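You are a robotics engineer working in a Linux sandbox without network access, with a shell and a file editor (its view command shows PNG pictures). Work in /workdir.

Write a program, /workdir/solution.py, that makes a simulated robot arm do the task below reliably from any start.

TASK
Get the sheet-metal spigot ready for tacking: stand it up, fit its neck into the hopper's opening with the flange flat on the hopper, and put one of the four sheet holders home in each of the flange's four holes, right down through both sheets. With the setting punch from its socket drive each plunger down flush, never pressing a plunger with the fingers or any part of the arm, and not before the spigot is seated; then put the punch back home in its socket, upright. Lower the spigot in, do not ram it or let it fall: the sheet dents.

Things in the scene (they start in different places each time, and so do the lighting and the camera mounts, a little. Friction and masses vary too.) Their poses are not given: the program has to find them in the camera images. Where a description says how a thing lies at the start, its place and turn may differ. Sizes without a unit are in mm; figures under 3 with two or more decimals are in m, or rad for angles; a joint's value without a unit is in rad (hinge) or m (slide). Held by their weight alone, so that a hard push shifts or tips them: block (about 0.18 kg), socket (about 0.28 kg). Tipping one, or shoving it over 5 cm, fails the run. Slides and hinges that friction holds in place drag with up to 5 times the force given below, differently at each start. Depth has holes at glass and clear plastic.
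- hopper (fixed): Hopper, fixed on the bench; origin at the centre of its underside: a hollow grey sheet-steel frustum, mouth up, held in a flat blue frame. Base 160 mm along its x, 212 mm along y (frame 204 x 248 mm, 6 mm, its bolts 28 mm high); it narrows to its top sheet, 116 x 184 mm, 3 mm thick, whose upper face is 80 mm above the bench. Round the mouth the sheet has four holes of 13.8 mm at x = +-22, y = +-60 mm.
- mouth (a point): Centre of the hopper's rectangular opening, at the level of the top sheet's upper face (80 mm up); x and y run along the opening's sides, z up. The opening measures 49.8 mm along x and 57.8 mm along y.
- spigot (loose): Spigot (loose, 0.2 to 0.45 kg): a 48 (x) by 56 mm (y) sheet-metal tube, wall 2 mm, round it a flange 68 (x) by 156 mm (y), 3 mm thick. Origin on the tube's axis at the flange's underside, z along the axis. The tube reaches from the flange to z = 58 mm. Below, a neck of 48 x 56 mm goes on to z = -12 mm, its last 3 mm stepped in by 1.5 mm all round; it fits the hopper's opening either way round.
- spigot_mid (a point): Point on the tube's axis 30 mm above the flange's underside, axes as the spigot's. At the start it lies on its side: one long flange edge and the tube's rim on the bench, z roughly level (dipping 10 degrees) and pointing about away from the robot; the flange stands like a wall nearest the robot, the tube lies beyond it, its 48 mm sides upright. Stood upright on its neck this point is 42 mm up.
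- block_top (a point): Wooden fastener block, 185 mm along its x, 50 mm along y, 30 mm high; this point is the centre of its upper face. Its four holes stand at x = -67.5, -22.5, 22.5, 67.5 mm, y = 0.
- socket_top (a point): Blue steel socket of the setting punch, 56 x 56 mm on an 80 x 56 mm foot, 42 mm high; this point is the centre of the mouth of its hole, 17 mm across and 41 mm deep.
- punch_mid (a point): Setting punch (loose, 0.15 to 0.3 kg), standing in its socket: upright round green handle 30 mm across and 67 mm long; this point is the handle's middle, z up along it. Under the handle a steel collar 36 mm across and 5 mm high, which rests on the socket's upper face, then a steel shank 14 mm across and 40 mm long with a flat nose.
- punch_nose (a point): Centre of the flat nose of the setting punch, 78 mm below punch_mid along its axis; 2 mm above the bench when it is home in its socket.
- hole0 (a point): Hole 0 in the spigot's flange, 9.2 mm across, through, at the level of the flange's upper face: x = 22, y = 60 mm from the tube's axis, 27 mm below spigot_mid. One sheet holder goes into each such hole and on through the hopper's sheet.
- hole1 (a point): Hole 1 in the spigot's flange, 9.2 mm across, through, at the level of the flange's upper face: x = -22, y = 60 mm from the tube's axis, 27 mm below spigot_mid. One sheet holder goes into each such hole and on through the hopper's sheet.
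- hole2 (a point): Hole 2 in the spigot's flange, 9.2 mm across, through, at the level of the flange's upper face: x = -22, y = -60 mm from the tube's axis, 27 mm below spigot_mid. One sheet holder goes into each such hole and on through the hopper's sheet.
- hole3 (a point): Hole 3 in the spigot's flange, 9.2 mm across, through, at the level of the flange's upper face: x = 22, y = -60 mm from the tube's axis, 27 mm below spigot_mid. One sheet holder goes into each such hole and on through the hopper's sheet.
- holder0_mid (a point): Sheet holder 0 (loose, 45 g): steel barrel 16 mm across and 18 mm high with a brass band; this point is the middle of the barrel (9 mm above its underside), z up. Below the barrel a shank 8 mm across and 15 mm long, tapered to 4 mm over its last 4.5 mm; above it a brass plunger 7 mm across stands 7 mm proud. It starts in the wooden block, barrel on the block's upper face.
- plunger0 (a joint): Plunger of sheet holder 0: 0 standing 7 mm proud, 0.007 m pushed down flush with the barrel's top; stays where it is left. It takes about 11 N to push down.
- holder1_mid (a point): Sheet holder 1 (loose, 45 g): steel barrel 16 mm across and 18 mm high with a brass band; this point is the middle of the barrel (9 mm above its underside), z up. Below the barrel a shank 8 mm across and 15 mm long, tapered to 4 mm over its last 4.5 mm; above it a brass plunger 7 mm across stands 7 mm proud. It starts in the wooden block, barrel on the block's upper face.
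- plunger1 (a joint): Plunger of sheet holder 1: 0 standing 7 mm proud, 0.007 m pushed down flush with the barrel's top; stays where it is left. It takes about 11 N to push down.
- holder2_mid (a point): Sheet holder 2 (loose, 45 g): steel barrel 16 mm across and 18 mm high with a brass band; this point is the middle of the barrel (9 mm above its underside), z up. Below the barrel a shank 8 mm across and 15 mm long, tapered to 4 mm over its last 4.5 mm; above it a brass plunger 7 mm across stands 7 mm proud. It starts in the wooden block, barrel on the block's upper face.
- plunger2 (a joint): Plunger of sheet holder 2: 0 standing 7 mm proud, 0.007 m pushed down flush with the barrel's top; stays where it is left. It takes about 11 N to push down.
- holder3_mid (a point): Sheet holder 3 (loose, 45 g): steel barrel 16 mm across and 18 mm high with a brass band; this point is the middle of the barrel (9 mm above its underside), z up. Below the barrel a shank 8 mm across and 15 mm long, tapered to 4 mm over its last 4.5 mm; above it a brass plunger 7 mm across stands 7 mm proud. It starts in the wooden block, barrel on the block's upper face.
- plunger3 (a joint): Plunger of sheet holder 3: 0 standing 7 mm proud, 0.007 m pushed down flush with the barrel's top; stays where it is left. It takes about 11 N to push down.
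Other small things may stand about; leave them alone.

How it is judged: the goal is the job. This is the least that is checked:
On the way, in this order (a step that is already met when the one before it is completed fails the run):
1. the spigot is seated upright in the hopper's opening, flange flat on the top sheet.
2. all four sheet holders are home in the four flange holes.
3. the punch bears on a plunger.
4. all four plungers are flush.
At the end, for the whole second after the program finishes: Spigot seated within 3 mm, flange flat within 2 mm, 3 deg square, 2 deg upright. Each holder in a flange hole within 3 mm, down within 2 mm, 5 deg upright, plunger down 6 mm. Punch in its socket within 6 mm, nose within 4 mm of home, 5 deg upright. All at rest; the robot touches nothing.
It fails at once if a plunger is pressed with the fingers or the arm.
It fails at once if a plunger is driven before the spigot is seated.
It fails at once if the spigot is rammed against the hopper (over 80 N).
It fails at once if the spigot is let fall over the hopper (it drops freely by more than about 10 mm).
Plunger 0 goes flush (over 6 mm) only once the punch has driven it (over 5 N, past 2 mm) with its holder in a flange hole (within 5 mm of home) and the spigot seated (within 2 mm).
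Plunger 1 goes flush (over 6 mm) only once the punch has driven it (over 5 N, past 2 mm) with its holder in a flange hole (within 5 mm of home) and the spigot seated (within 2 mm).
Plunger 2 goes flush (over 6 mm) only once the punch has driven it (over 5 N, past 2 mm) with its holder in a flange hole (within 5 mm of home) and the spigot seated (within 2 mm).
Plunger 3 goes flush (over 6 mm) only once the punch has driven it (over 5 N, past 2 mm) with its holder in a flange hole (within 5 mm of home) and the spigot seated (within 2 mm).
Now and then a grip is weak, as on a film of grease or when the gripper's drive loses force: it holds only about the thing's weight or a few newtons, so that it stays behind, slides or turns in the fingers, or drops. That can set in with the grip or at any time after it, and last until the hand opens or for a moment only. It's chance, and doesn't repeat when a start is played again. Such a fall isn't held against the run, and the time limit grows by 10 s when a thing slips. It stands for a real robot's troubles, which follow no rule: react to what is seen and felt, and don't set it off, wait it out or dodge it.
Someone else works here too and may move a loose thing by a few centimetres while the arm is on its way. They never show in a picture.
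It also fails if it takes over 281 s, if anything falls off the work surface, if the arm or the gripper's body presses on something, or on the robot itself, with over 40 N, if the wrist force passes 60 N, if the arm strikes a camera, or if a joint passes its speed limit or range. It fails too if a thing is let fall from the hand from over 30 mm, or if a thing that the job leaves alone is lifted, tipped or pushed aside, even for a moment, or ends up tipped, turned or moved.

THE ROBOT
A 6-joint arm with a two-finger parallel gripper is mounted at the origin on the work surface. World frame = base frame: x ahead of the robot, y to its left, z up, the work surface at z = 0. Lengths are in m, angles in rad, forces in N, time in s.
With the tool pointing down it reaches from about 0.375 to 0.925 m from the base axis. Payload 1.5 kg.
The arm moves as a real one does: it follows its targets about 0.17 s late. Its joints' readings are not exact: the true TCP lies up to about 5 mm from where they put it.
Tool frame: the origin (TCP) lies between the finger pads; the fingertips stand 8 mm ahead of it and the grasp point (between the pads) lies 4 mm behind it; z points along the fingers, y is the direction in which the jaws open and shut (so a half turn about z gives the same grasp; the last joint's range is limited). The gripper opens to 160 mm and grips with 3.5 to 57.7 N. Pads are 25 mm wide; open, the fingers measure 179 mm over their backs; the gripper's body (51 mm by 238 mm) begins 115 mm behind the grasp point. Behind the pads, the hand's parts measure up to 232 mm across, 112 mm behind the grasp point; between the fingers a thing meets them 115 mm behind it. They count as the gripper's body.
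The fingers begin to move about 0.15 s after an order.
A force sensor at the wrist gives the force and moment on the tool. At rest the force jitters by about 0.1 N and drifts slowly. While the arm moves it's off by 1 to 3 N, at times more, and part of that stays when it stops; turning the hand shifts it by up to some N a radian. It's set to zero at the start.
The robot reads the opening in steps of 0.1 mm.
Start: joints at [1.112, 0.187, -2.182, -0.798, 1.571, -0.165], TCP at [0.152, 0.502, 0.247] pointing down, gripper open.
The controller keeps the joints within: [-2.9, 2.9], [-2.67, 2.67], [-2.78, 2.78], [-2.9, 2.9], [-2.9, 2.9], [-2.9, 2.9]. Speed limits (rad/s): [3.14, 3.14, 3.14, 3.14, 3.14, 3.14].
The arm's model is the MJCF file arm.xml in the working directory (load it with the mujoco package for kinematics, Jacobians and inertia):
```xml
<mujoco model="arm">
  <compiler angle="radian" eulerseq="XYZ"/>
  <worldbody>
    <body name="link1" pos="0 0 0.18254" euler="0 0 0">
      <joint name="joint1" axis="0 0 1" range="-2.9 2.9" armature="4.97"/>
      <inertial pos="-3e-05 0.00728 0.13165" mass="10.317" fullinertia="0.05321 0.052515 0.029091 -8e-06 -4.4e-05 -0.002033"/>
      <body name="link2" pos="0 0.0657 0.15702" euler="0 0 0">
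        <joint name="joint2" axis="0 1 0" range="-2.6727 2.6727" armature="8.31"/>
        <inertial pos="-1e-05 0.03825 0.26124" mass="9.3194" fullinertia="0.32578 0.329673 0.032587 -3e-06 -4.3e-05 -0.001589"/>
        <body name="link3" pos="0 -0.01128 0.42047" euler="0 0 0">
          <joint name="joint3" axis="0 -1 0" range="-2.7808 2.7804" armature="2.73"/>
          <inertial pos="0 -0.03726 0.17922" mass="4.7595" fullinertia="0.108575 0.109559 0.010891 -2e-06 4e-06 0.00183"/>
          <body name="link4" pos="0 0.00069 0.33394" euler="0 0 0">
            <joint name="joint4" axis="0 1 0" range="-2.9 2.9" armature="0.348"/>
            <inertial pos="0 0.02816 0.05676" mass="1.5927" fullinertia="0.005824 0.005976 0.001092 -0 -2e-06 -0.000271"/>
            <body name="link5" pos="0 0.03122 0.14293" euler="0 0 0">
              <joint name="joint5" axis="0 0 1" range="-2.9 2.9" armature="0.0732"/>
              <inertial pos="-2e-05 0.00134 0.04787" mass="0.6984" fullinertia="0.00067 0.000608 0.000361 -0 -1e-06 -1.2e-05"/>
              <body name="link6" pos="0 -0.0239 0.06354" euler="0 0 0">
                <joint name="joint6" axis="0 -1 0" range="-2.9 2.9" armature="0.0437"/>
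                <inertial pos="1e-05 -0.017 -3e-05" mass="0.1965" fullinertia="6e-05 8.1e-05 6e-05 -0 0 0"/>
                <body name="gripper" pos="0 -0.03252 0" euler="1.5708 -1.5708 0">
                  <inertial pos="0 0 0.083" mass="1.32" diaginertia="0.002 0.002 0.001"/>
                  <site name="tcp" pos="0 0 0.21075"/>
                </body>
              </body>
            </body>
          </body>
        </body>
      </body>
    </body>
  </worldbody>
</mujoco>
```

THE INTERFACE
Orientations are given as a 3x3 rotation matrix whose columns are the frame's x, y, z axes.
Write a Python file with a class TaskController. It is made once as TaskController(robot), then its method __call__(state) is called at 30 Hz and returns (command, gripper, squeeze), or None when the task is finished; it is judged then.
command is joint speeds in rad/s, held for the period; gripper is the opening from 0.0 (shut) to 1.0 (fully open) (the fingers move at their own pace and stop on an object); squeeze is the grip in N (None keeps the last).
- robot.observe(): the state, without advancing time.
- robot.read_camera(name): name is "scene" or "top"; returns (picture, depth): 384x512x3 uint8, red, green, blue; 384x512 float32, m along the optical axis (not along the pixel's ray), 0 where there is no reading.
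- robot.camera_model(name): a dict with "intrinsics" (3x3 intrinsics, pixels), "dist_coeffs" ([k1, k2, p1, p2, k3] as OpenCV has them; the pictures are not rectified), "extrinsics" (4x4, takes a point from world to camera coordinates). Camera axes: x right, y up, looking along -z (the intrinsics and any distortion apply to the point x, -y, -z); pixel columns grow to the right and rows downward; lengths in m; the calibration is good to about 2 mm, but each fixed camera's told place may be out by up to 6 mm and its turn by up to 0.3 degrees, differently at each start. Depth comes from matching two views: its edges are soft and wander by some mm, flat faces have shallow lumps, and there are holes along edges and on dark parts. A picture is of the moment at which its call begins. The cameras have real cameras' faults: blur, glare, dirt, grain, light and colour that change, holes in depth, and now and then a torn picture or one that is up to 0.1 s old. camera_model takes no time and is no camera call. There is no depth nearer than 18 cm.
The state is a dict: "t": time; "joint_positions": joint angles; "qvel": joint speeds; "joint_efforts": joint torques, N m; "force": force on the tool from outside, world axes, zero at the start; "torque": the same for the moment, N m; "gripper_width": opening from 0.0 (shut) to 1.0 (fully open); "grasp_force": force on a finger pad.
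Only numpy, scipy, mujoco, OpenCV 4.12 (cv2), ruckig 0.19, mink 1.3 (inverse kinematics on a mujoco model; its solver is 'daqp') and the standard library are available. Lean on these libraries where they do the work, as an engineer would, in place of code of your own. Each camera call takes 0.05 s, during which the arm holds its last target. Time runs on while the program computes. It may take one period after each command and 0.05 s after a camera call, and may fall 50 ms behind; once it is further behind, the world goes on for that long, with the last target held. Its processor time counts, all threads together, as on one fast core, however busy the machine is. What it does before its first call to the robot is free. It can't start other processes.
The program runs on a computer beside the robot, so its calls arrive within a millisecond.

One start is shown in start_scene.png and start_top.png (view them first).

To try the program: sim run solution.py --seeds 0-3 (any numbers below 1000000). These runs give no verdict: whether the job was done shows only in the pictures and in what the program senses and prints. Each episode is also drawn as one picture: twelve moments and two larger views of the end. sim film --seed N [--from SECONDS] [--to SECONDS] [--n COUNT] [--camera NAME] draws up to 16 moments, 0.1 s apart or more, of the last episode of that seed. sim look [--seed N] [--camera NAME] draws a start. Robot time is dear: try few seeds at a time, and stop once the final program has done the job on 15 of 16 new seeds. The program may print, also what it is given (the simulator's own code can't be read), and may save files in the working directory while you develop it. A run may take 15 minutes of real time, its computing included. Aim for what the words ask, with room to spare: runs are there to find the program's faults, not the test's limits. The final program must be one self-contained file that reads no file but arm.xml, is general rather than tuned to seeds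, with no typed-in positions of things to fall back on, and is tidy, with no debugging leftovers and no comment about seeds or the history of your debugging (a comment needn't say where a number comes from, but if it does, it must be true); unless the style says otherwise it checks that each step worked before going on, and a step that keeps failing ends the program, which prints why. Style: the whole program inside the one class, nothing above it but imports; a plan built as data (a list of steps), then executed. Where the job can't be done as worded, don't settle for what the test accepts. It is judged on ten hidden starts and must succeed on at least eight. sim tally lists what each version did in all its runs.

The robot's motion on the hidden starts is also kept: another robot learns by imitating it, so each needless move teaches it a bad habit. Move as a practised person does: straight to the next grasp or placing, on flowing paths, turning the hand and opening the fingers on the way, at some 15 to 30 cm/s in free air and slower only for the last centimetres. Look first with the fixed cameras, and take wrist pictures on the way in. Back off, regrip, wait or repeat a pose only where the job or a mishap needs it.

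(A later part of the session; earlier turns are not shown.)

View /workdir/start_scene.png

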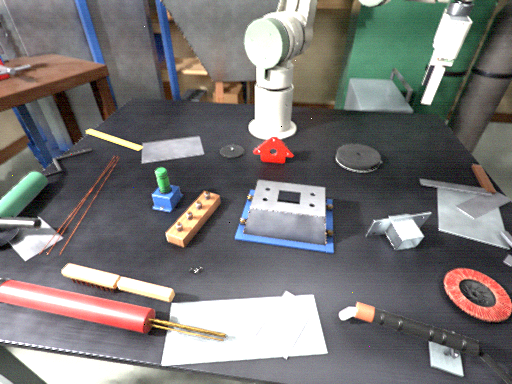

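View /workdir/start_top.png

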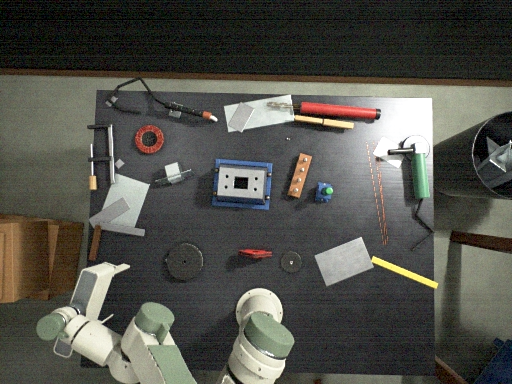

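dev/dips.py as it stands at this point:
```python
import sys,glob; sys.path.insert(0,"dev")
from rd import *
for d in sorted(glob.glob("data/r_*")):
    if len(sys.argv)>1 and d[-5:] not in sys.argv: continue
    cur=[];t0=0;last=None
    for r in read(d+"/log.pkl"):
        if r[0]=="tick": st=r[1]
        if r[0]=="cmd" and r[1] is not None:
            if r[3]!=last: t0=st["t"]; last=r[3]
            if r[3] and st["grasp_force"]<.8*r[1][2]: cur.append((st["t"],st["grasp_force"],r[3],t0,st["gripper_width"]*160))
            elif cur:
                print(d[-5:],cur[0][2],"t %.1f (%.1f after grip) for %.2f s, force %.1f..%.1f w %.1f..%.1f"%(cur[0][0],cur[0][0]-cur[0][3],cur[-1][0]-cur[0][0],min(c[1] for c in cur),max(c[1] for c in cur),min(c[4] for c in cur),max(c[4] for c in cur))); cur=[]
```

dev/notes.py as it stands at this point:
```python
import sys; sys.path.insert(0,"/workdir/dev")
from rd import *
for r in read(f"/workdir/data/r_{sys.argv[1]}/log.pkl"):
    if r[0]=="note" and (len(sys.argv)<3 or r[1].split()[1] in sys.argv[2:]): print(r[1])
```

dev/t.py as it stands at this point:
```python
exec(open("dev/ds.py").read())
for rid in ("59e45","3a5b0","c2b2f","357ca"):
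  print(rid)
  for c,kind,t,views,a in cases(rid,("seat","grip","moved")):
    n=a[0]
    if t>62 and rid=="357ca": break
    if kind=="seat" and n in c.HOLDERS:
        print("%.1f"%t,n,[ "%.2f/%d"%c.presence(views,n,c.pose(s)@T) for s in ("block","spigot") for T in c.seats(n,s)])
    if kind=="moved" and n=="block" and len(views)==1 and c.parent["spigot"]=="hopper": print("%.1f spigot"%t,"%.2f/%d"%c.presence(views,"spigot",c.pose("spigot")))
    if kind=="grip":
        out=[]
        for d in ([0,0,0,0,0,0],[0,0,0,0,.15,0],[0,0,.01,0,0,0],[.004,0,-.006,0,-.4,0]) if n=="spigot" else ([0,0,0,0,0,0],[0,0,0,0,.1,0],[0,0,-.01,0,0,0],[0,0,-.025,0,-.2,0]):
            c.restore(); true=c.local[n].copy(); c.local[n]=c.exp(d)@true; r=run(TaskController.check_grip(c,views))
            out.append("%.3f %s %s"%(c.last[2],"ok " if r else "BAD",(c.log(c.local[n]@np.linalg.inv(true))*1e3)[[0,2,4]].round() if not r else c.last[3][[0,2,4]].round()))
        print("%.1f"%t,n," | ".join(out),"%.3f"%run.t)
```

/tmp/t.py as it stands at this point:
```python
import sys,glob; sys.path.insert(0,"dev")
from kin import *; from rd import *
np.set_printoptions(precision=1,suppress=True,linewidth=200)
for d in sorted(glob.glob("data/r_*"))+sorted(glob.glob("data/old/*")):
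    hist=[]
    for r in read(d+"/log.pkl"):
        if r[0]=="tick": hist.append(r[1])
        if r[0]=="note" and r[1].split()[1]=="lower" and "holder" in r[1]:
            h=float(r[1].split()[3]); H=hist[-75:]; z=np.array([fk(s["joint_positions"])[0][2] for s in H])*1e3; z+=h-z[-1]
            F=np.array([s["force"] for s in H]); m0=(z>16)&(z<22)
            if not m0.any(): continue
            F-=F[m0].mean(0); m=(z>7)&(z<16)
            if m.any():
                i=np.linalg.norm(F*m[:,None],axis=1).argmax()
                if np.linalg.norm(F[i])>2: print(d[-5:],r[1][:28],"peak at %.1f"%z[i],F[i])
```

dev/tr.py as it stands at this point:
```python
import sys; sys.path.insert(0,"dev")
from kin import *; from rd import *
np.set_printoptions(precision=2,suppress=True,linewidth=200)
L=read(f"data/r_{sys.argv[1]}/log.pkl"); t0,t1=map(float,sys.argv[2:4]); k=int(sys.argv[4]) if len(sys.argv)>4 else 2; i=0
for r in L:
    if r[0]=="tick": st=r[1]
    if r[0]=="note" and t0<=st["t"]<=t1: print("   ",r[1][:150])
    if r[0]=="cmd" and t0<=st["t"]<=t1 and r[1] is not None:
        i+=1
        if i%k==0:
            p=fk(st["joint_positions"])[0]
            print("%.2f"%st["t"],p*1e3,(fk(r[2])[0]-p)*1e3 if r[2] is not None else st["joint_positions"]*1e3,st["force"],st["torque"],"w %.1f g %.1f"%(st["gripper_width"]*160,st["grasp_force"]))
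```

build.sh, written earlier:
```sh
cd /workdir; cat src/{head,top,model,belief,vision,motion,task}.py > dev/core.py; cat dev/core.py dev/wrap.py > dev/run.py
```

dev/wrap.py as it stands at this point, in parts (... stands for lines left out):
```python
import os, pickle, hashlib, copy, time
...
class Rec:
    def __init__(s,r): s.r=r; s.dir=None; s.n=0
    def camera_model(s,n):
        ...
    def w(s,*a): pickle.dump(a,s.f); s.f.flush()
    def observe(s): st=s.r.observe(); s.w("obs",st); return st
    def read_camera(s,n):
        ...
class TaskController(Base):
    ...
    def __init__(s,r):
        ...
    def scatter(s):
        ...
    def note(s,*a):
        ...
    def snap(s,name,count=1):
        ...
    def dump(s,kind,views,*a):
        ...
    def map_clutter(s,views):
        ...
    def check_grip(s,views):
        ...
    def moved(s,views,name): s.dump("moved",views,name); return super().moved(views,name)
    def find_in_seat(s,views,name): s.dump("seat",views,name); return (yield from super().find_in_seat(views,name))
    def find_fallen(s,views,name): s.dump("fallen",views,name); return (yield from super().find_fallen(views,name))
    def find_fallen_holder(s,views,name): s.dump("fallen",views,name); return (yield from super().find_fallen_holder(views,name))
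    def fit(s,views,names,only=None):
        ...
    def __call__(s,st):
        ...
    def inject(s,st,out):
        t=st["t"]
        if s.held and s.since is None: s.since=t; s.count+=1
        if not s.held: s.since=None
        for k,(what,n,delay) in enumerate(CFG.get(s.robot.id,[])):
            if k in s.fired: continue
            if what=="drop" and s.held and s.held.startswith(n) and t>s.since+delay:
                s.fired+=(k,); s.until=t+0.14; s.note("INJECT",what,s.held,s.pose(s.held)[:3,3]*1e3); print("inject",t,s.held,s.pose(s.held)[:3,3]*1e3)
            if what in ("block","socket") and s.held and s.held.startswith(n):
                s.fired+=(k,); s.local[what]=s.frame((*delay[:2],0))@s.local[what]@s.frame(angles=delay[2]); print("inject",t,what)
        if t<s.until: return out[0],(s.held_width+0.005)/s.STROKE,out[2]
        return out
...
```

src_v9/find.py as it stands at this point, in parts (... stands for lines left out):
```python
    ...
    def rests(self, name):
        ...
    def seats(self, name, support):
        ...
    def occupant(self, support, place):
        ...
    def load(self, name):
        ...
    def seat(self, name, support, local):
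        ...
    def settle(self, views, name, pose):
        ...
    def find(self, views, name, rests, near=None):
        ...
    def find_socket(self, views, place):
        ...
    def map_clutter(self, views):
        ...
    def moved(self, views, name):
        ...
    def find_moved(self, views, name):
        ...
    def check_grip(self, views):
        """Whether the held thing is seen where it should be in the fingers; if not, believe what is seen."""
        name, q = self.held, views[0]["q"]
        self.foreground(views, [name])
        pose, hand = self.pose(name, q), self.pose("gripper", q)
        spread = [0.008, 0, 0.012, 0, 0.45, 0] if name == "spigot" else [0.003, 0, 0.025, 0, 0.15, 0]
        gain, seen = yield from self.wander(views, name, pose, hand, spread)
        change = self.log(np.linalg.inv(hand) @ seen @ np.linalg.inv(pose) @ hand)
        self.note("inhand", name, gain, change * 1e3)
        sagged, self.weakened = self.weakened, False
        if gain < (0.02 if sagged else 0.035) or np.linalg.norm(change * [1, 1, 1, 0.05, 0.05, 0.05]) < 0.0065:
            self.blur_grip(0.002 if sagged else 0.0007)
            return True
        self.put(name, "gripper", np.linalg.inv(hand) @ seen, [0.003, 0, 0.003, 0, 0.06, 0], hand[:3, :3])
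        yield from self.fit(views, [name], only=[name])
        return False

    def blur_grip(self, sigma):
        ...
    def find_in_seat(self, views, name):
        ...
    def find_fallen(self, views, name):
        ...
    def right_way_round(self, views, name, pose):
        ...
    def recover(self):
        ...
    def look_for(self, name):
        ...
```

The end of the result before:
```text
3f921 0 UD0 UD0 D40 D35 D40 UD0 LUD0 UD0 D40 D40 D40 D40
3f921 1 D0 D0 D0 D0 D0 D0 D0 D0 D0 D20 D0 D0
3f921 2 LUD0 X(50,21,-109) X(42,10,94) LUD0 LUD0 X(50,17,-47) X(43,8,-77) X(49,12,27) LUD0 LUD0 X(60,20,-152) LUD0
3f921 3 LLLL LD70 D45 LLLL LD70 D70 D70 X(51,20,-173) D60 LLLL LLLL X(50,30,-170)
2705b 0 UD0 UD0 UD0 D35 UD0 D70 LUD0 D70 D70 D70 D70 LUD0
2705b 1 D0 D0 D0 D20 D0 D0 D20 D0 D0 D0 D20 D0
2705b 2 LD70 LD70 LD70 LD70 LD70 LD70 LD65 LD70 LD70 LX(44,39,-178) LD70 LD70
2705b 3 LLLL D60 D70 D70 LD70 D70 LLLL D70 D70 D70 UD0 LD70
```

```bash
cd /workdir && echo '{}' > dev/cfg.txt; sim run dev/run.py --seeds 15-22 | grep -v drawn | tee /tmp/o.txt; ids=$(grep -o "id [0-9a-f]*" /tmp/o.txt | cut -c4-); python dev/dips.py $ids; for i in $ids; do echo $i; python dev/notes.py $i lower side step press set_down| awk '!($2=="lower" && $3~/holder/ && $4<1 && $4>-1) && !($2=="press" && $3>6.8 && $3<7.5)' | cut -c1-100; done
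```

```text
seed 15: ran (68.37 s, 1.05 s of it while the program computed)
  peaks (forces smoothed over 0.04 s; joint_speed as a share of its limit): {'wrist_N': 19.63, 'joint_speed': 0.58}
  printed:
    id 03975
    Done in 67.1 s.
seed 16: ran (68.5 s, 1.42 s of it while the program computed)
  peaks (forces smoothed over 0.04 s; joint_speed as a share of its limit): {'wrist_N': 18.18, 'joint_speed': 0.57}; upsets: ['spigot was moved 20 mm at 2.2 s']
  printed:
    id 54efa
    3.5 s: the spigot has been moved
    Done in 67.2 s.
seed 17: ran (66.95 s, 0.8 s of it while the program computed)
  peaks (forces smoothed over 0.04 s; joint_speed as a share of its limit): {'wrist_N': 18.74, 'joint_speed': 0.58}
  printed:
    id d9e06
    Done in 65.7 s.
seed 18: ran (70.34 s, 1.49 s of it while the program computed)
  peaks (forces smoothed over 0.04 s; joint_speed as a share of its limit): {'wrist_N': 24.33, 'joint_speed': 0.56}; upsets: ['spigot was moved 35 mm at 2.9 s']
  printed:
    id 38c91
    4.2 s: the spigot has been moved
    Done in 69.0 s.
seed 19: ran (76.4 s, 1.72 s of it while the program computed)
  peaks (forces smoothed over 0.04 s; joint_speed as a share of its limit): {'wrist_N': 19.51, 'joint_speed': 0.58}
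  printed:
    id 4a4a8
    Done in 75.1 s.
seed 20: ran (75.8 s, 1.35 s of it while the program computed)
  peaks (forces smoothed over 0.04 s; joint_speed as a share of its limit): {'wrist_N': 18.42, 'joint_speed': 0.55}; upsets: ['spigot was moved 26 mm at 2.4 s']
  printed:
    id b59ec
    3.7 s: the spigot has been moved
    Done in 74.5 s.
seed 21: ran (80.28 s, 1.53 s of it while the program computed)
  peaks (forces smoothed over 0.04 s; joint_speed as a share of its limit): {'wrist_N': 18.33, 'joint_speed': 0.58}
  printed:
    id e9fc8
    Done in 79.0 s.
seed 22: ran (75.59 s, 1.57 s of it while the program computed)
  peaks (forces smoothed over 0.04 s; joint_speed as a share of its limit): {'wrist_N': 19.05, 'joint_speed': 0.59}
  printed:
    id aeab2
    Done in 74.3 s.
8 run
4a4a8 holder2 t 38.6 (1.0 after grip) for 3.50 s, force 11.1..12.8 w 14.8..15.0
aeab2 holder3 t 24.7 (3.5 after grip) for 0.07 s, force 3.4..14.9 w 14.8..15.2
e9fc8 holder1 t 31.5 (0.1 after grip) for 0.27 s, force 1.6..2.4 w 15.2..15.2
03975
10.41 lower spigot -1.160 [-2.97  0.71  4.01]
19.09 lower holder1 -3.636 [ 0.35 -0.17  4.69]
65.80 lower punch 0.208 [0.05 0.29 3.48]
54efa
11.99 lower spigot -0.709 [-2.01  0.68  3.04]
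65.93 lower punch 0.105 [-0.46  1.14  4.14]
d9e06
11.03 lower spigot -1.701 [-4.46 -0.45  7.37]
64.38 lower punch 0.257 [-0.43  0.73  3.24]
38c91
11.82 lower spigot 9.420 [ 0.5  -0.23  7.58]
11.82 side [ 1.8  -0.78]
11.99 step [-1.5  0. ]
13.32 lower spigot 1.140 [-0.34 -0.12  6.18]
67.78 lower punch 0.085 [-0.16  0.41  3.79]
4a4a8
2.21 set_down spigot [ 0.32  0.9  -1.48 -0.3   1.73  0.28] [ 0.76  1.04 -1.7  -0.56  0.43  2.22]
9.93 lower spigot -1.513 [-0.35 -0.    5.67]
17.65 lower spigot 0.110 [-0.45 -0.3   3.44]
42.13 lower holder2 -4.159 [ 0.03 -0.1   5.08]
73.83 lower punch 0.101 [-0.64  1.04  4.64]
b59ec
11.51 lower spigot 8.703 [-0.93 -0.02  6.58]
11.51 side [-0.7  -0.26]
11.68 step [1.75 0.  ]
12.61 lower spigot 5.634 [-10.31   1.52  13.5 ]
12.61 side [-0.64 -0.05]
12.78 step [3.25 0.  ]
14.11 lower spigot -0.979 [-1.63  0.19  4.84]
40.98 lower holder0 14.641 [-0.17  0.01  3.76]
41.14 step [-1.5  0. ]
73.23 lower punch 0.066 [-0.69  0.31  3.88]
e9fc8
1.98 set_down spigot [ 0.31  0.83 -1.66 -0.42  1.75  0.32] [ 0.78  0.97 -1.9  -0.65  0.45  2.28]
9.74 lower spigot -1.802 [-0.25  0.08  6.14]
17.21 lower spigot -0.048 [-0.75 -0.01  3.4 ]
36.66 lower holder1 2.271 [0.68 0.25 3.66]
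77.72 lower punch 0.232 [-1.01  0.4   2.65]
aeab2
1.72 set_down spigot [ 0.56  1.04 -1.14 -0.08  1.64  0.12] [ 0.96  1.04 -1.7  -0.56  0.43  2.22]
9.52 lower spigot -0.080 [-0.01 -0.22  3.43]
17.80 lower spigot 0.085 [-0.67  1.01  2.52]
25.57 lower holder3 2.057 [0.43 0.34 3.94]
73.03 lower punch 0.337 [-0.25  0.64  4.  ]
```

```bash
cd /workdir && sed -i 's/for k,(what,n,delay) in/for k,(what,n,delay,*dur) in/; s/s.until=t+0.14;/s.until=t+(dur or [0.14])[0];/' dev/wrap.py && bash dev/build.sh; echo '{"d9e06":[("drop","spigot",0.05,0.75),("drop","holder",0.05,0.6),("drop","punch",0.05,0.35)],"03975":[("drop","spigot",0.05,0.33),("drop","holder",0.05,0.3),("drop","punch",0.05,0.9)]}' > dev/cfg.txt; sim run dev/run.py --seeds 15,17 | grep -v drawn; for i in 03975 d9e06; do echo $i; python dev/notes.py $i lower side step press set_down inhand in_seat grip| cut -c1-110; done
```

```bash
cd /workdir && cat > /tmp/t.py <<'E'
exec(open("dev/ds.py").read())
import traceback
for c,k,t,views,a in cases("aeab2",["grip"]):
    name=a[0]
    if name!="punch": continue
    for mode in ("blank","away"):
        c.restore(); vs=copy.deepcopy(views)
        if mode=="blank":
            for v in vs: v["depth"][:]=0; v["nearest"][:]=0; v["picture"][:]=0
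        else: c.local["socket"]=c.frame((0.3,3,0))
        for lab,fn in dict(grip=lambda:run(c.check_grip(vs)),moved=lambda:c.moved(vs,"socket"),fit=lambda:run(c.fit(vs,["socket"])),fit2=lambda:run(c.fit(vs,["gripper","spigot"])),pres=lambda:c.presence(vs,"spigot",c.pose("spigot")),seat=lambda:run(c.find_in_seat(vs,"holder0")),fall=lambda:run(c.find_fallen(vs,"punch")),fh=lambda:run(c.find_fallen_holder(vs,"holder0")),fm=lambda:run(c.find_moved(vs,"block"))).items():
            try: print(mode,lab,fn(),np.isfinite(c.cov).all())
            except c.Mishap as e: print(mode,lab,"mishap",e)
            except Exception: print(mode,lab,traceback.format_exc()[-400:])
    break
for i in "03975 54efa 38c91 4a4a8 b59ec e9fc8 aeab2".split():
    D=[r[5]["local"] for r in Fake(i).L if r[0]=="dump" and r[1] in("clutter","fit") and "block" in r[5]["local"] and "holder3" in r[5]["local"]]
    print(i,[(D[-1][n][:2,3]-D[1][n][:2,3])*1e3 for n in("block","socket","hopper")])
E
python /tmp/t.py; sim tally | tail -3
```

```text
seed 15: ran (89.07 s, 2.05 s of it while the program computed)
  peaks (forces smoothed over 0.04 s; joint_speed as a share of its limit): {'wrist_N': 19.43, 'joint_speed': 0.58}
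  printed:
    id 03975
    inject 5.0583 spigot [435.13 378.75  33.97]
    5.6 s, seat the spigot: the spigot slipped out of the fingers
    10.9 s, seat the spigot: the spigot slipped out of the fingers
    inject 25.2667 holder1 [ 531.54 -245.08   38.95]
    25.8 s, put a holder in hole 0: the holder1 slipped out of the fingers
    inject 61.45 punch [ 516.78 -403.58   80.52]
    62.6 s, drive plunger 0: the punch slipped out of the fingers
    Done in 87.8 s.
seed 17: ran (103.57 s, 2.04 s of it while the program computed)
  peaks (forces smoothed over 0.04 s; joint_speed as a share of its limit): {'wrist_N': 23.09, 'joint_speed': 0.58}
  printed:
    id d9e06
    inject 5.4083 spigot [441.47 198.98  34.  ]
    6.4 s, seat the spigot: the spigot slipped out of the fingers
    inject 26.225 holder1 [ 441.95 -292.81   38.97]
    27.1 s, put a holder in hole 0: the holder1 slipped out of the fingers
    inject 61.6333 punch [ 441.2  -400.67   80.48]
    63.6 s, drive plunger 0: the hand bumped into something
    68.2 s, drive plunger 0: the plunger did not run its travel
    72.3 s, drive plunger 0: the punch has shifted in the fingers
    76.4 s, drive plunger 0: the punch has shifted in the fingers
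    80.5 s, drive plunger 0: the plunger did not run its travel
    102.3 s, drive plunger 0: the punch will not go in
    Stopping: could not drive plunger 0 in 6 tries.
2 run
03975
4.92 grip spigot 55.766 49.987
7.39 in_seat spigot [-0.1   0.83]
7.42 in_seat gain 0.057877414 [ 0.49 -4.57 -0.83 64.5  68.29 58.56] 0.13059722
10.13 grip spigot 55.904 49.698
12.69 in_seat spigot [-0.14  0.85]
12.72 in_seat gain 0.04444191 [  0.27   0.2    1.14 -60.99   6.27   2.48] 0.1310953
15.38 grip spigot 55.904 49.696
18.95 inhand spigot 0.015248962 [ 0.32  0.    2.48 -0.   66.76  0.  ]
20.22 lower spigot 7.522 [-5.85  1.61  9.17]
20.22 side [-1.09  0.44]
20.38 step [1.75 0.  ]
21.68 lower spigot -0.435 [1.3  0.52 3.6 ]
25.18 grip holder1 14.632 20.000
27.57 in_seat holder1 [ 0.61 -0.16 -0.11  0.28 -0.01]
29.74 grip holder1 14.632 20.000
34.57 lower holder1 -3.969 [ 0.09 -0.09  5.13]
36.13 in_seat holder1 [-0.06 -0.15  0.82  0.25 -0.01]
39.06 grip holder0 14.632 20.000
43.41 lower holder0 -0.295 [-1.12 -0.62  3.18]
47.11 grip holder2 14.632 19.991
50.77 lower holder2 0.138 [-1.43  0.08  2.65]
53.84 grip holder3 14.632 19.991
57.54 lower holder3 0.036 [-0.65 -0.09  2.77]
61.28 grip punch 29.125 55.000
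63.85 in_seat punch [0.95]
63.88 in_seat gain 0.021827385 [  -0.28   -0.79    0.29   63.86   77.62 -172.84] 0.13491657
66.65 grip punch 29.125 55.000
69.73 inhand punch 0.010550171 [  1.35  -0.     2.7   -0.   -70.86   0.  ]
71.73 press 7.062 12.543 20.036 [ 1.48 -0.26 -0.3 ]
72.97 inhand punch 0.010982811 [  0.81  -0.     1.32   0.   -69.97  -0.  ]
75.00 press 7.041 12.112 19.469 [ 1.63 -0.42 -0.33]
76.90 inhand punch 0.010721482 [ -0.11   0.    -0.95   0.   -47.73   0.  ]
78.87 press 7.008 12.031 19.406 [ 1.41 -0.68  0.07]
80.13 inhand punch 0.018520154 [  1.36   0.    -1.03  -0.   -56.26   0.  ]
82.07 press 7.081 12.027 19.924 [ 1.36 -0.82 -0.06]
84.30 inhand punch 0.016757898 [-1.46  0.    3.81  0.   -2.58 -0.  ]
86.50 lower punch 0.245 [-1.13  1.06  3.01]
d9e06
5.28 grip spigot 55.766 49.990
8.18 in_seat spigot [-0.12  0.9 ]
8.21 in_seat gain 0.024196438 [ -1.07  -2.79   0.63  28.24  16.24 -18.23] 0.13302916
9.02 set_down spigot [ 0.23  0.87 -1.54 -0.04  1.59  0.01] [ 0.66  0.91 -2.25 -1.23  0.66  2.01]
11.60 grip spigot 55.904 49.739
14.37 inhand spigot 0.016012616 [-2.82  0.    1.48 -0.   12.1  -0.  ]
15.47 lower spigot -1.181 [-0.47 -0.15  3.69]
18.52 grip spigot 55.766 49.997
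20.93 inhand spigot 0.01632759 [-2.44  0.    1.48 -0.   40.65  0.  ]
22.73 lower spigot -0.416 [-0.33  1.08  3.81]
26.12 grip holder1 14.632 20.000
28.35 in_seat holder1 [ 0.8  -0.06 -0.04 -0.17 -0.22]
30.78 grip holder1 14.632 20.000
35.22 lower holder1 -0.037 [-0.71 -0.15  3.32]
38.98 grip holder0 14.632 20.000
43.32 lower holder0 -0.009 [-0.28 -0.34  2.83]
47.02 grip holder2 14.632 19.999
50.86 lower holder2 -0.133 [-0.9   0.5   2.52]
54.10 grip holder3 14.632 20.000
57.90 lower holder3 -0.101 [-1.21  0.64  3.12]
61.50 grip punch 28.987 54.998
64.63 inhand punch 0.0851856 [ -3.25  -0.    40.55   0.   -73.66   0.  ]
66.23 inhand punch 0.036215924 [-3.99  0.    3.57 -0.    2.69 -0.  ]
68.17 press 0.000 12.000 -0.390 [ 0.11 -0.21 -5.08]
69.20 inhand punch 0.051422425 [ -4.85  -0.     0.02  -0.   -29.06   0.  ]
72.26 inhand punch 0.07440268 [ -5.26   0.   -22.93  -0.   -15.67   0.  ]
73.62 inhand punch 0.037090637 [  0.16   0.    22.43  -0.   -33.22  -0.  ]
76.31 inhand punch 0.052415483 [  -3.46   -0.      6.3    -0.   -104.04    0.  ]
77.41 inhand punch 0.005293101 [-0.18  0.   -1.23  0.   -1.97 -0.  ]
78.28 inhand punch 0.035814226 [  2.46   0.    -3.08   0.   -99.58   0.  ]
80.47 press 0.000 12.000 -0.209 [ 0.1  -0.25 -5.04]
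81.51 inhand punch 0.011668645 [-0.85  0.   -4.89  0.   30.21 -0.  ]
84.58 inhand punch 0.030446101 [ -3.33   0.   -10.8   -0.    55.98   0.  ]
85.67 lower punch 39.086 [0.39 0.84 5.98]
85.84 step [-1.5  0. ]
86.61 lower punch 39.030 [0.11 0.93 6.51]
86.78 step [1.5 0. ]
87.58 lower punch 39.020 [0.59 1.41 7.7 ]
87.74 step [ 0.  -1.5]
88.58 lower punch 39.031 [-0.05  1.08  6.68]
88.74 step [0.  1.5]
89.51 lower punch 38.995 [0.2  1.01 6.67]
89.67 step [-1.75 -1.5 ]
90.47 lower punch 38.978 [0.19 1.43 7.93]
90.64 step [1.75 1.5 ]
91.44 lower punch 38.958 [0.51 1.19 8.13]
91.61 step [-1.75  1.5 ]
92.34 lower punch 39.005 [0.21 1.1  6.67]
92.51 step [ 1.75 -1.5 ]
93.31 lower punch 38.993 [0.59 1.34 7.4 ]
93.47 step [3.25 0.  ]
94.28 lower punch 38.976 [0.56 1.35 7.8 ]
94.44 step [-3.25  0.  ]
95.17 lower punch 38.983 [0.22 0.64 6.85]
95.34 step [ 0. -3.]
96.14 lower punch 38.979 [0.48 1.43 7.9 ]
96.31 step [0. 3.]
97.04 lower punch 39.020 [0.45 0.83 6.2 ]
97.21 step [ 3.5  -1.75]
98.04 lower punch 39.036 [0.26 0.87 6.75]
98.21 step [-3.5  -1.75]
98.94 lower punch 39.126 [0.06 0.7  4.84]
99.11 step [-3.5   1.75]
99.88 lower punch 39.019 [-0.05  0.74  6.28]
100.04 step [3.5  1.75]
100.88 lower punch 39.001 [0.35 1.32 7.04]
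101.04 step [-1.75 -3.25]
101.81 lower punch 38.964 [0.16 1.79 6.98]
101.97 step [-1.75  3.25]
```

```text
blank grip True True
blank moved False True
blank fit None True
blank fit2 None True
blank pres (np.float64(0.0), np.int64(0)) True
blank seat False True
blank fall mishap cannot see the punch
blank fh mishap cannot see the holder0
blank fm mishap cannot see the block
away grip True True
away moved False True
away fit None True
away fit2 None True
away pres (np.float64(0.7737633656626359), np.int64(157)) True
away seat True True
away fall None True
away fh None True
away fm None True
03975 [array([-0.64,  2.83]), array([-0.94,  2.22]), array([-0.39,  0.7 ])]
54efa [array([1.32, 3.16]), array([0.81, 2.51]), array([1.31, 0.17])]
38c91 [array([0.5 , 0.81]), array([-0.4 ,  0.99]), array([ 0.19, -0.14])]
4a4a8 [array([-1.64,  0.4 ]), array([-2.01,  0.64]), array([-1.46, -0.36])]
b59ec [array([-0.96,  3.29]), array([-0.37,  2.51]), array([0.09, 0.7 ])]
e9fc8 [array([1.03, 2.18]), array([-1.06,  0.61]), array([0.22, 0.43])]
aeab2 [array([2.96, 1.61]), array([2.67, 1.92]), array([2.39, 0.66])]
version 15, dev/run.py: 8 runs, on seeds 15-22; peak wrist force 24 N, highest fall 0 mm, largest shift of a thing to be left alone 2 mm
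version 16, dev/run.py: 2 runs, on seeds 15,17; peak wrist force 23 N, highest fall 2 mm, largest shift of a thing to be left alone 2 mm
The program as it stands hasn't run.
```

```bash
cd /workdir && cp -r data/r_d9e06 data/r_drop7; python dev/tr.py drop7 61.5 64.7 3 | cut -c1-140; cat > dev/grip.py <<'E'
exec(open("dev/ds.py").read())
ims=[]
for c,k,t,views,a in cases(sys.argv[1],["grip"]):
    name=a[0]
    if name!=sys.argv[2]: continue
    q=views[0]["q"]; P0=c.pose(name,q); ok=run(c.check_grip(views)); P=c.pose(name,q)
    L=c.local[name]; print("%.1f"%t,ok,"centre in hand",L[:3,3]*1e3,"axis",L[:3,2])
    v=views[0]; R=45; S=4; o=np.round(c.project("scene",P[:3,3]-[0,0,.02])[0]).astype(int)-R
    im=cv2.resize(np.clip(v["picture"][o[1]:o[1]+2*R,o[0]:o[0]+2*R,::-1],0,255).astype(np.uint8),None,fx=S,fy=S,interpolation=cv2.INTER_CUBIC)
    for T,col in ((P0,(0,0,255)),(P,(255,0,255))):
        for z in (.0335,-.0335,-.0785):
            cv2.circle(im,tuple(((c.project("scene",T[:3,3]+T[:3,2]*z)[0]-o+.5)*S).astype(int)),3,col,-1)
    a,b,*_=c.edges["socket"]; T=c.pose("socket")
    for p,r in zip(a,b): cv2.line(im,*[tuple(((c.project("scene",T[:3,:3]@x+T[:3,3])[0]-o+.5)*S).astype(int)) for x in (p,r)],(0,255,255),1)
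    ims.append(im)
cv2.imwrite("out/a.png",tile(ims,1800))
E
python dev/grip.py drop7 punch
```

View /workdir/out/a.png

```text
    61.50 grip punch 28.987 54.998
    61.50 offset punch [-0.3  -0.59  0.81  1.43 -0.9   0.05]
    61.50 fetched punch 0.000 [-0.88  0.76 -2.09 -1.29  1.57 -0.8 ]
    61.50 hop 2 0.030 0.066 0.000 [0.   0.89 0.36 0.77 0.41 1.27 1.1  1.27 1.83 0.64]
    61.63 INJECT drop punch [ 441.2  -400.67   80.48]
61.67 [ 444.15 -402.66   59.56] [-0.38  0.75  0.23] [ 1.43 -0.11  3.88] [0.25 0.37 0.09] w 29.0 g 55.0
61.77 [ 444.19 -402.68   59.59] [-0.42  0.78  6.1 ] [ 2.01 -0.51  3.51] [0.14 0.29 0.11] w 29.0 g 55.0
61.87 [ 442.95 -401.34   59.8 ] [ 0.82 -0.57 17.98] [ 2.   -0.74 -1.57] [0.03 0.17 0.11] w 33.0 g 0.0
61.97 [ 442.67 -400.88   66.64] [ 1.1  -1.03 28.06] [ 1.92 -0.44 -1.14] [0.01 0.14 0.11] w 33.8 g 0.0
62.07 [ 442.99 -401.25   80.21] [ 0.96 -0.14 36.22] [ 2.32 -0.17  0.42] [-0.01  0.11  0.11] w 34.0 g 0.0
62.17 [ 442.58 -400.81   97.36] [ 2.74  3.44 45.2 ] [ 2.39 -2.47  0.02] [0.   0.14 0.1 ] w 33.3 g 0.0
62.27 [ 441.56 -399.73  118.69] [ 7.09 12.13 50.47] [ 1.62 -2.56 -4.14] [-0.29  0.32  0.11] w 29.0 g 54.9
62.37 [ 443.72 -395.52  144.99] [10.4  23.97 46.43] [ 1.1  -3.32 -1.87] [-0.24  0.27  0.09] w 29.0 g 54.9
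62.47 [ 448.11 -385.16  170.99] [13.32 35.08 35.72] [ 1.06 -2.95 -1.49] [-0.09  0.12  0.09] w 29.0 g 54.9
62.57 [ 454.4  -369.14  192.72] [15.58 44.17 22.72] [ 0.6  -1.98 -1.71] [-0.07  0.16  0.1 ] w 29.0 g 54.9
62.67 [ 462.42 -348.11  208.22] [16.54 49.49  9.74] [ 2.57 -2.43 -1.44] [-0.08  0.15  0.1 ] w 29.0 g 54.9
62.77 [ 470.68 -322.95  216.03] [17.07 50.14  1.96] [ 3.25 -1.79 -1.95] [-0.02  0.15  0.11] w 29.0 g 54.9
62.87 [ 479.08 -296.71  218.38] [17.53 49.93 -0.39] [ 2.38 -1.43 -1.38] [0.   0.12 0.12] w 29.0 g 54.9
62.97 [ 487.04 -270.25  218.1 ] [18.59 49.95 -0.11] [ 1.76 -1.48 -3.4 ] [-0.    0.13  0.11] w 29.0 g 54.9
63.07 [ 495.76 -244.08  218.02] [18.87 50.2  -0.03] [ 2.61 -0.99 -1.64] [0.   0.13 0.1 ] w 29.0 g 54.9
63.17 [ 504.83 -217.83  218.1 ] [18.64 49.89 -0.11] [ 1.57 -1.64 -1.83] [-0.02  0.11  0.12] w 29.0 g 54.9
63.27 [ 513.75 -191.67  218.09] [18.55 49.63 -0.1 ] [ 1.28 -1.55 -2.44] [0.01 0.12 0.11] w 29.0 g 54.9
63.37 [ 522.55 -165.84  218.12] [18.72 50.11 -0.13] [ 1.71 -1.32 -2.69] [0.01 0.09 0.11] w 29.0 g 54.9
63.47 [ 531.03 -139.61  218.27] [18.62 48.52 -0.55] [ 1.68 -1.06 -0.55] [0.05 0.13 0.12] w 29.0 g 54.9
63.57 [ 537.57 -127.2   220.66] [19.12 56.78 -6.09] [ -1.92 -20.58   1.73] [-5.93  1.41  0.13] w 29.0 g 55.8
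63.67 [ 548.8  -108.08  223.52] [ -7.93 -14.91  -1.47] [  5.25 -12.73   6.92] [-5.59  0.17  0.2 ] w 29.8 g 57.9
63.77 [ 546.71 -108.61  222.7 ] [ -5.84 -14.38  -0.64] [ 4.4  -3.69 -1.67] [-0.38 -0.1   0.11] w 30.0 g 53.4
63.87 [ 540.43 -118.35  221.22] [ 0.44 -4.64  0.83] [ 1.43 -4.83 -1.95] [-0.64  0.19  0.11] w 30.0 g 53.5
63.97 [ 539.67 -122.38  221.71] [ 1.2  -0.61  0.35] [ 2.1  -4.25 -1.87] [-0.73  0.16  0.12] w 30.0 g 53.7
64.07 [ 539.79 -122.53  221.78] [ 1.09 -0.46  0.28] [ 2.34 -3.38 -2.67] [-0.49  0.16  0.12] w 30.0 g 53.6
64.17 [ 540.29 -123.    222.27] [ 0.58  0.01 -0.21] [ 2.14 -3.46 -2.42] [-0.54  0.17  0.11] w 30.0 g 53.6
64.27 [ 540.67 -123.08  222.38] [ 0.2   0.09 -0.33] [ 2.07 -2.98 -1.73] [-0.48  0.2   0.12] w 30.0 g 53.6
64.37 [ 540.85 -123.11  222.34] [ 0.02  0.12 -0.28] [ 2.23 -3.04 -1.75] [-0.45  0.23  0.1 ] w 30.0 g 53.6
64.47 [ 540.92 -123.11  222.25] [-0.05  0.12 -0.2 ] [ 2.02 -3.06 -1.85] [-0.45  0.23  0.13] w 30.0 g 53.6
    64.63 inhand punch 0.0851856 [ -3.25  -0.    40.55   0.   -73.66   0.  ]
64.67 [ 540.98 -123.15  222.19] [-0.1   0.16 -0.13] [ 1.99 -2.94 -1.44] [-0.44  0.24  0.12] w 30.0 g 53.6
    64.70 fetched punch 3.593 [-0.36  0.3  -2.14 -0.89  1.52 -0.27]
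    64.70 hop 2 0.000 0.024 0.000 [0.   0.03 0.01 0.52 0.24 0.82 0.54 0.61]
64.5 False centre in hand [ 1.29 -0.   17.56] axis [ 0.06  0.   -1.  ]
66.1 True centre in hand [ 1.07 -0.   17.58] axis [ 0.06  0.   -1.  ]
69.1 True centre in hand [ 4.19 -0.   21.03] axis [ 0.03  0.   -1.  ]
72.1 False centre in hand [-0.55 -0.   -4.13] axis [-0.  0. -1.]
73.5 False centre in hand [ 2.96 -0.   15.17] axis [-0.03 -0.   -1.  ]
76.2 False centre in hand [-0.82 -0.   24.83] axis [ 0.04 -0.   -1.  ]
77.3 True centre in hand [-0.83 -0.   24.83] axis [ 0.04 -0.   -1.  ]
78.1 False centre in hand [ 0.35 -0.   21.61] axis [ 0.08 -0.   -1.  ]
81.4 True centre in hand [-1.43 -0.   22.64] axis [ 0.05 -0.   -1.  ]
84.4 True centre in hand [-1.43 -0.   22.64] axis [ 0.05 -0.   -1.  ]
```

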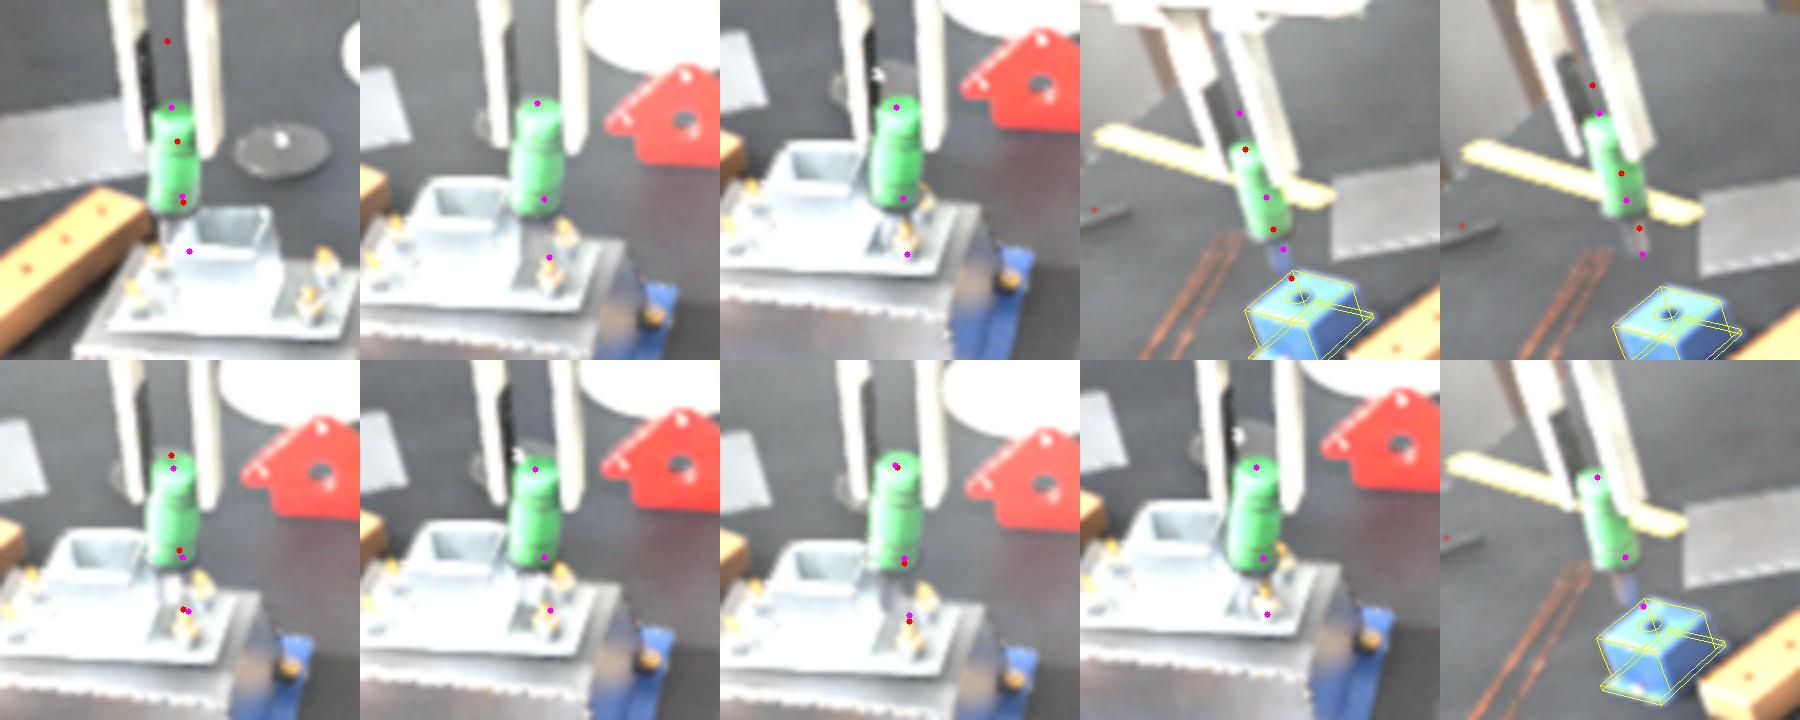

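```bash
cd /workdir && python - <<'E'
exec(open("dev/ed.py").read())
sub("find","""        spread = [0.008, 0, 0.012, 0, 0.45, 0] if name == "spigot" else [0.003, 0, 0.025, 0, 0.15, 0]
""","""        # The punch, once it has slid to the end of its handle, can also rock from pad to pad.
        rocks = name == "punch"
        spread = [0.003, 0, 0.025, 0.08, 0.15, 0] if rocks else [0.008, 0, 0.012, 0, 0.45, 0]
""")
sub("find","""        self.put(name, "gripper", np.linalg.inv(hand) @ seen, [0.003, 0, 0.003, 0, 0.06, 0], hand[:3, :3])
        yield from self.fit(views, [name], only=[name])
""","""        sigma = [0.003, 0.002 * rocks, 0.003, 0.06 * rocks, 0.06, 0]
        self.put(name, "gripper", np.linalg.inv(hand) @ seen, sigma, hand[:3, :3])
        for _ in range(2):
            yield from self.fit(views, [name], only=[name])
""")
E
bash dev/build.sh; python dev/grip.py drop7 punch; cat > /tmp/t.py <<'E'
exec(open("dev/ds.py").read())
import glob
for d in sorted(glob.glob("data/r_*")):
  rid=d[7:]; out=[]
  if rid in("drop7","d9e06"): continue
  for c,k,t,views,a in cases(rid,["grip"]):
    c.weakened=False; notes=[]; c.note=lambda *a:notes.append(a); ok=run(c.check_grip(views)); n=notes[0]
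    out.append("%s%.3f/%.0f%s"%(a[0][0],n[2],np.linalg.norm(n[3]*[1,1,1,.05,.05,.05]),"" if ok else "!!!"))
  print(rid,*out)
E
python /tmp/t.py; python dev/tr.py 03975 32.9 34.7 2 | cut -c1-140
```

View /workdir/out/a.png

```text
64.5 False centre in hand [ 1.73  0.96 22.93] axis [ 0.03 -0.16 -0.99]
66.1 False centre in hand [-1.76  2.35 22.87] axis [ 0.12 -0.17 -0.98]
69.1 False centre in hand [-1.43  2.21 24.35] axis [ 0.06 -0.14 -0.99]
72.1 False centre in hand [-1.67  2.36 24.53] axis [ 0.08 -0.13 -0.99]
73.5 False centre in hand [-0.24  0.   21.83] axis [ 0.11 -0.17 -0.98]
76.2 False centre in hand [-1.36  1.9  21.71] axis [ 0.11 -0.17 -0.98]
77.3 False centre in hand [-4.54  2.71 24.87] axis [ 0.1  -0.16 -0.98]
78.1 False centre in hand [-1.04  1.63 21.06] axis [ 0.11 -0.14 -0.98]
81.4 False centre in hand [-3.33  2.51 25.65] axis [ 0.02 -0.14 -0.99]
84.4 False centre in hand [-1.51  2.33 22.58] axis [ 0.14 -0.19 -0.97]
03975 s0.015/4 p0.012/6 p0.011/2 p0.010/3 p0.021/5 p0.021/10
09cdb s0.016/3 s0.010/2 p0.011/3 p0.006/2 p0.004/2 p0.012/3 p0.019/7
2012e s0.028/5 s0.003/4 p0.007/3 p0.009/6 p0.007/2 p0.008/4 p0.006/2
2705b s0.027/4 p0.013/4 p0.011/3 p0.018/7 p0.006/2 p0.008/7
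357ca s0.040/6 s0.016/3 p0.007/2 p0.022/8 p0.012/2 p0.004/5 p0.013/6
38c91 s0.035/7 p0.016/6 p0.017/4 p0.020/3 p0.018/4 p0.030/10
3a5b0 s0.041/3 p0.020/11 p0.023/2 p0.025/4 p0.015/4 p0.017/3 p0.022/8
3f921
4a4a8 s0.010/7 s0.013/2 p0.014/8 p0.011/5 p0.011/7 p0.018/6 p0.040/9!!!
54efa s0.007/2 p0.020/4 p0.016/4 p0.007/7 p0.023/5 p0.009/4
81465 s0.038/5 s0.020/6 p0.016/4 p0.011/3 p0.016/3 p0.010/2 p0.017/6
8ccef
a8ead
aeab2 s0.028/4 s0.005/3 p0.019/4 p0.038/6 p0.026/5 p0.015/4 p0.019/5
b59ec s0.024/5 p0.013/3 p0.009/2 p0.006/5 p0.003/1 p0.008/2
c1aad s0.024/3 s0.022/3 p0.013/2 p0.017/3 p0.019/2 p0.008/2 p0.007/2
c2b2f s0.032/5
c8465 s0.012/7 p0.024/5 p0.039/4 p0.027/5 p0.025/4 p0.011/3 p0.032/5 p0.012/2
drop1 s0.005/6
drop2 s0.021/8 p0.020/4 p0.018/4 p0.017/2 p0.017/3 p0.013/4
drop3 s0.032/5
drop4
drop5 s0.041/3 p0.020/11 p0.023/2 p0.025/4 p0.015/4 p0.017/3 p0.022/8
drop6 s0.012/7 p0.024/5 p0.039/4 p0.027/5 p0.025/4 p0.011/3 p0.032/5 p0.012/2
e9fc8 s0.012/5 s0.018/3 p0.007/2 p0.009/5 p0.018/3 p0.020/6 p0.008/3
scat1
32.93 [579.19   2.1  112.82] [-0.29 -0.03 -2.82] [ 0.82 -2.66 -0.11] [ 0.05  0.03 -0.07] w 14.8 g 12.8
33.00 [579.15   2.13 111.84] [-0.25 -0.06 -2.77] [ 1.22 -2.75 -0.39] [ 0.04  0.03 -0.1 ] w 14.8 g 12.8
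33.07 [579.19   2.07 110.93] [-0.29 -0.   -2.8 ] [ 1.   -2.92  0.31] [ 0.03  0.01 -0.1 ] w 14.8 g 12.8
33.13 [579.28   2.07 110.06] [-0.39  0.   -3.26] [ 0.91 -3.36  0.03] [ 0.02  0.   -0.1 ] w 14.8 g 12.8
33.20 [579.27   2.07 109.11] [-0.37 -0.   -4.03] [ 1.22 -2.82 -0.18] [ 0.03  0.01 -0.08] w 14.8 g 12.8
33.27 [579.33   2.06 108.02] [-0.44  0.01 -4.46] [ 1.39 -3.17  0.14] [ 0.02  0.01 -0.1 ] w 14.8 g 12.8
33.33 [579.26   2.08 106.53] [-0.37 -0.01 -4.18] [ 1.32 -3.43 -0.23] [ 0.04  0.   -0.09] w 14.8 g 12.8
33.40 [579.13   2.06 104.89] [-0.23  0.01 -3.36] [ 1.36 -2.58  0.04] [ 0.01 -0.   -0.09] w 14.8 g 12.8
33.47 [578.99   2.09 103.37] [-0.09 -0.02 -2.58] [ 1.24 -2.81 -0.35] [ 0.03 -0.01 -0.11] w 14.8 g 12.8
33.53 [578.99   1.98 102.28] [-0.1   0.09 -2.22] [ 1.43 -3.09 -0.32] [ 0.03 -0.01 -0.1 ] w 14.8 g 12.8
33.60 [579.05   1.93 101.46] [-0.15  0.14 -2.14] [ 0.98 -3.23 -0.25] [ 0.04  0.01 -0.11] w 14.8 g 12.8
33.67 [579.12   1.91 100.77] [-0.22  0.16 -2.18] [ 1.21 -3.32  0.02] [ 0.05  0.01 -0.09] w 14.8 g 12.8
33.73 [579.16   1.88 100.09] [-0.26  0.19 -2.23] [ 0.97 -3.25  0.  ] [ 0.03  0.01 -0.09] w 14.8 g 12.8
33.80 [579.2    1.86  99.4 ] [-0.31  0.21 -2.28] [ 1.   -3.23 -0.46] [ 0.04 -0.01 -0.09] w 14.8 g 12.8
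33.87 [579.22   1.85  98.67] [-0.32  0.22 -2.28] [ 0.99 -3.   -0.56] [ 0.03 -0.02 -0.11] w 14.8 g 12.8
33.93 [579.41   1.79  98.1 ] [-0.52  0.28 -2.45] [ 1.25 -3.31  0.32] [ 0.03  0.02 -0.09] w 14.8 g 12.8
34.00 [579.6    1.75  97.52] [-0.7   0.32 -2.59] [ 1.16 -3.33  0.91] [ 0.01 -0.03 -0.08] w 14.8 g 12.8
34.07 [579.59   1.76  96.81] [-0.69  0.31 -2.62] [ 0.95 -3.55  1.28] [ 0.02  0.03 -0.09] w 14.8 g 12.8
34.13 [579.44   1.79  95.94] [-0.55  0.28 -2.48] [ 0.93 -3.44  1.16] [ 0.04  0.01 -0.11] w 14.9 g 12.8
34.20 [579.3    1.83  95.07] [-0.4   0.24 -2.35] [ 1.22 -3.28  1.36] [ 0.03  0.04 -0.11] w 14.9 g 12.8
34.27 [579.23   1.86  94.27] [-0.33  0.21 -2.28] [ 0.68 -3.1   1.42] [ 0.02  0.03 -0.08] w 14.9 g 12.8
34.33 [579.46   1.79  93.75] [-0.57  0.28 -0.23] [ 1.08 -3.14  3.59] [-0.01  0.04 -0.09] w 14.9 g 13.1
34.40 [580.2    1.68  93.72] [-1.3   0.39 -0.23] [ 0.86 -3.13  6.84] [ 0.    0.16 -0.09] w 14.9 g 13.5
34.47 [580.2    1.66  93.75] [-1.3   0.41 -0.27] [ 1.12 -3.14  5.34] [-0.01  0.02 -0.1 ] w 14.9 g 12.7
34.53 [580.15   1.67  93.73] [-1.25  0.41 -0.28] [ 1.26 -3.15  4.59] [-0.01 -0.01 -0.11] w 14.9 g 12.6
    34.57 lower holder1 -3.969 [ 0.09 -0.09  5.13]
34.60 [580.03   1.71  93.76] [-1.13  0.37 -0.31] [ 1.52 -3.16  4.91] [-0.01 -0.01 -0.08] w 14.9 g 12.7
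34.67 [579.86   1.71  93.72] [-0.96  0.36 -0.28] [ 1.13 -3.18  4.84] [-0.01  0.01 -0.1 ] w 14.9 g 12.8
```

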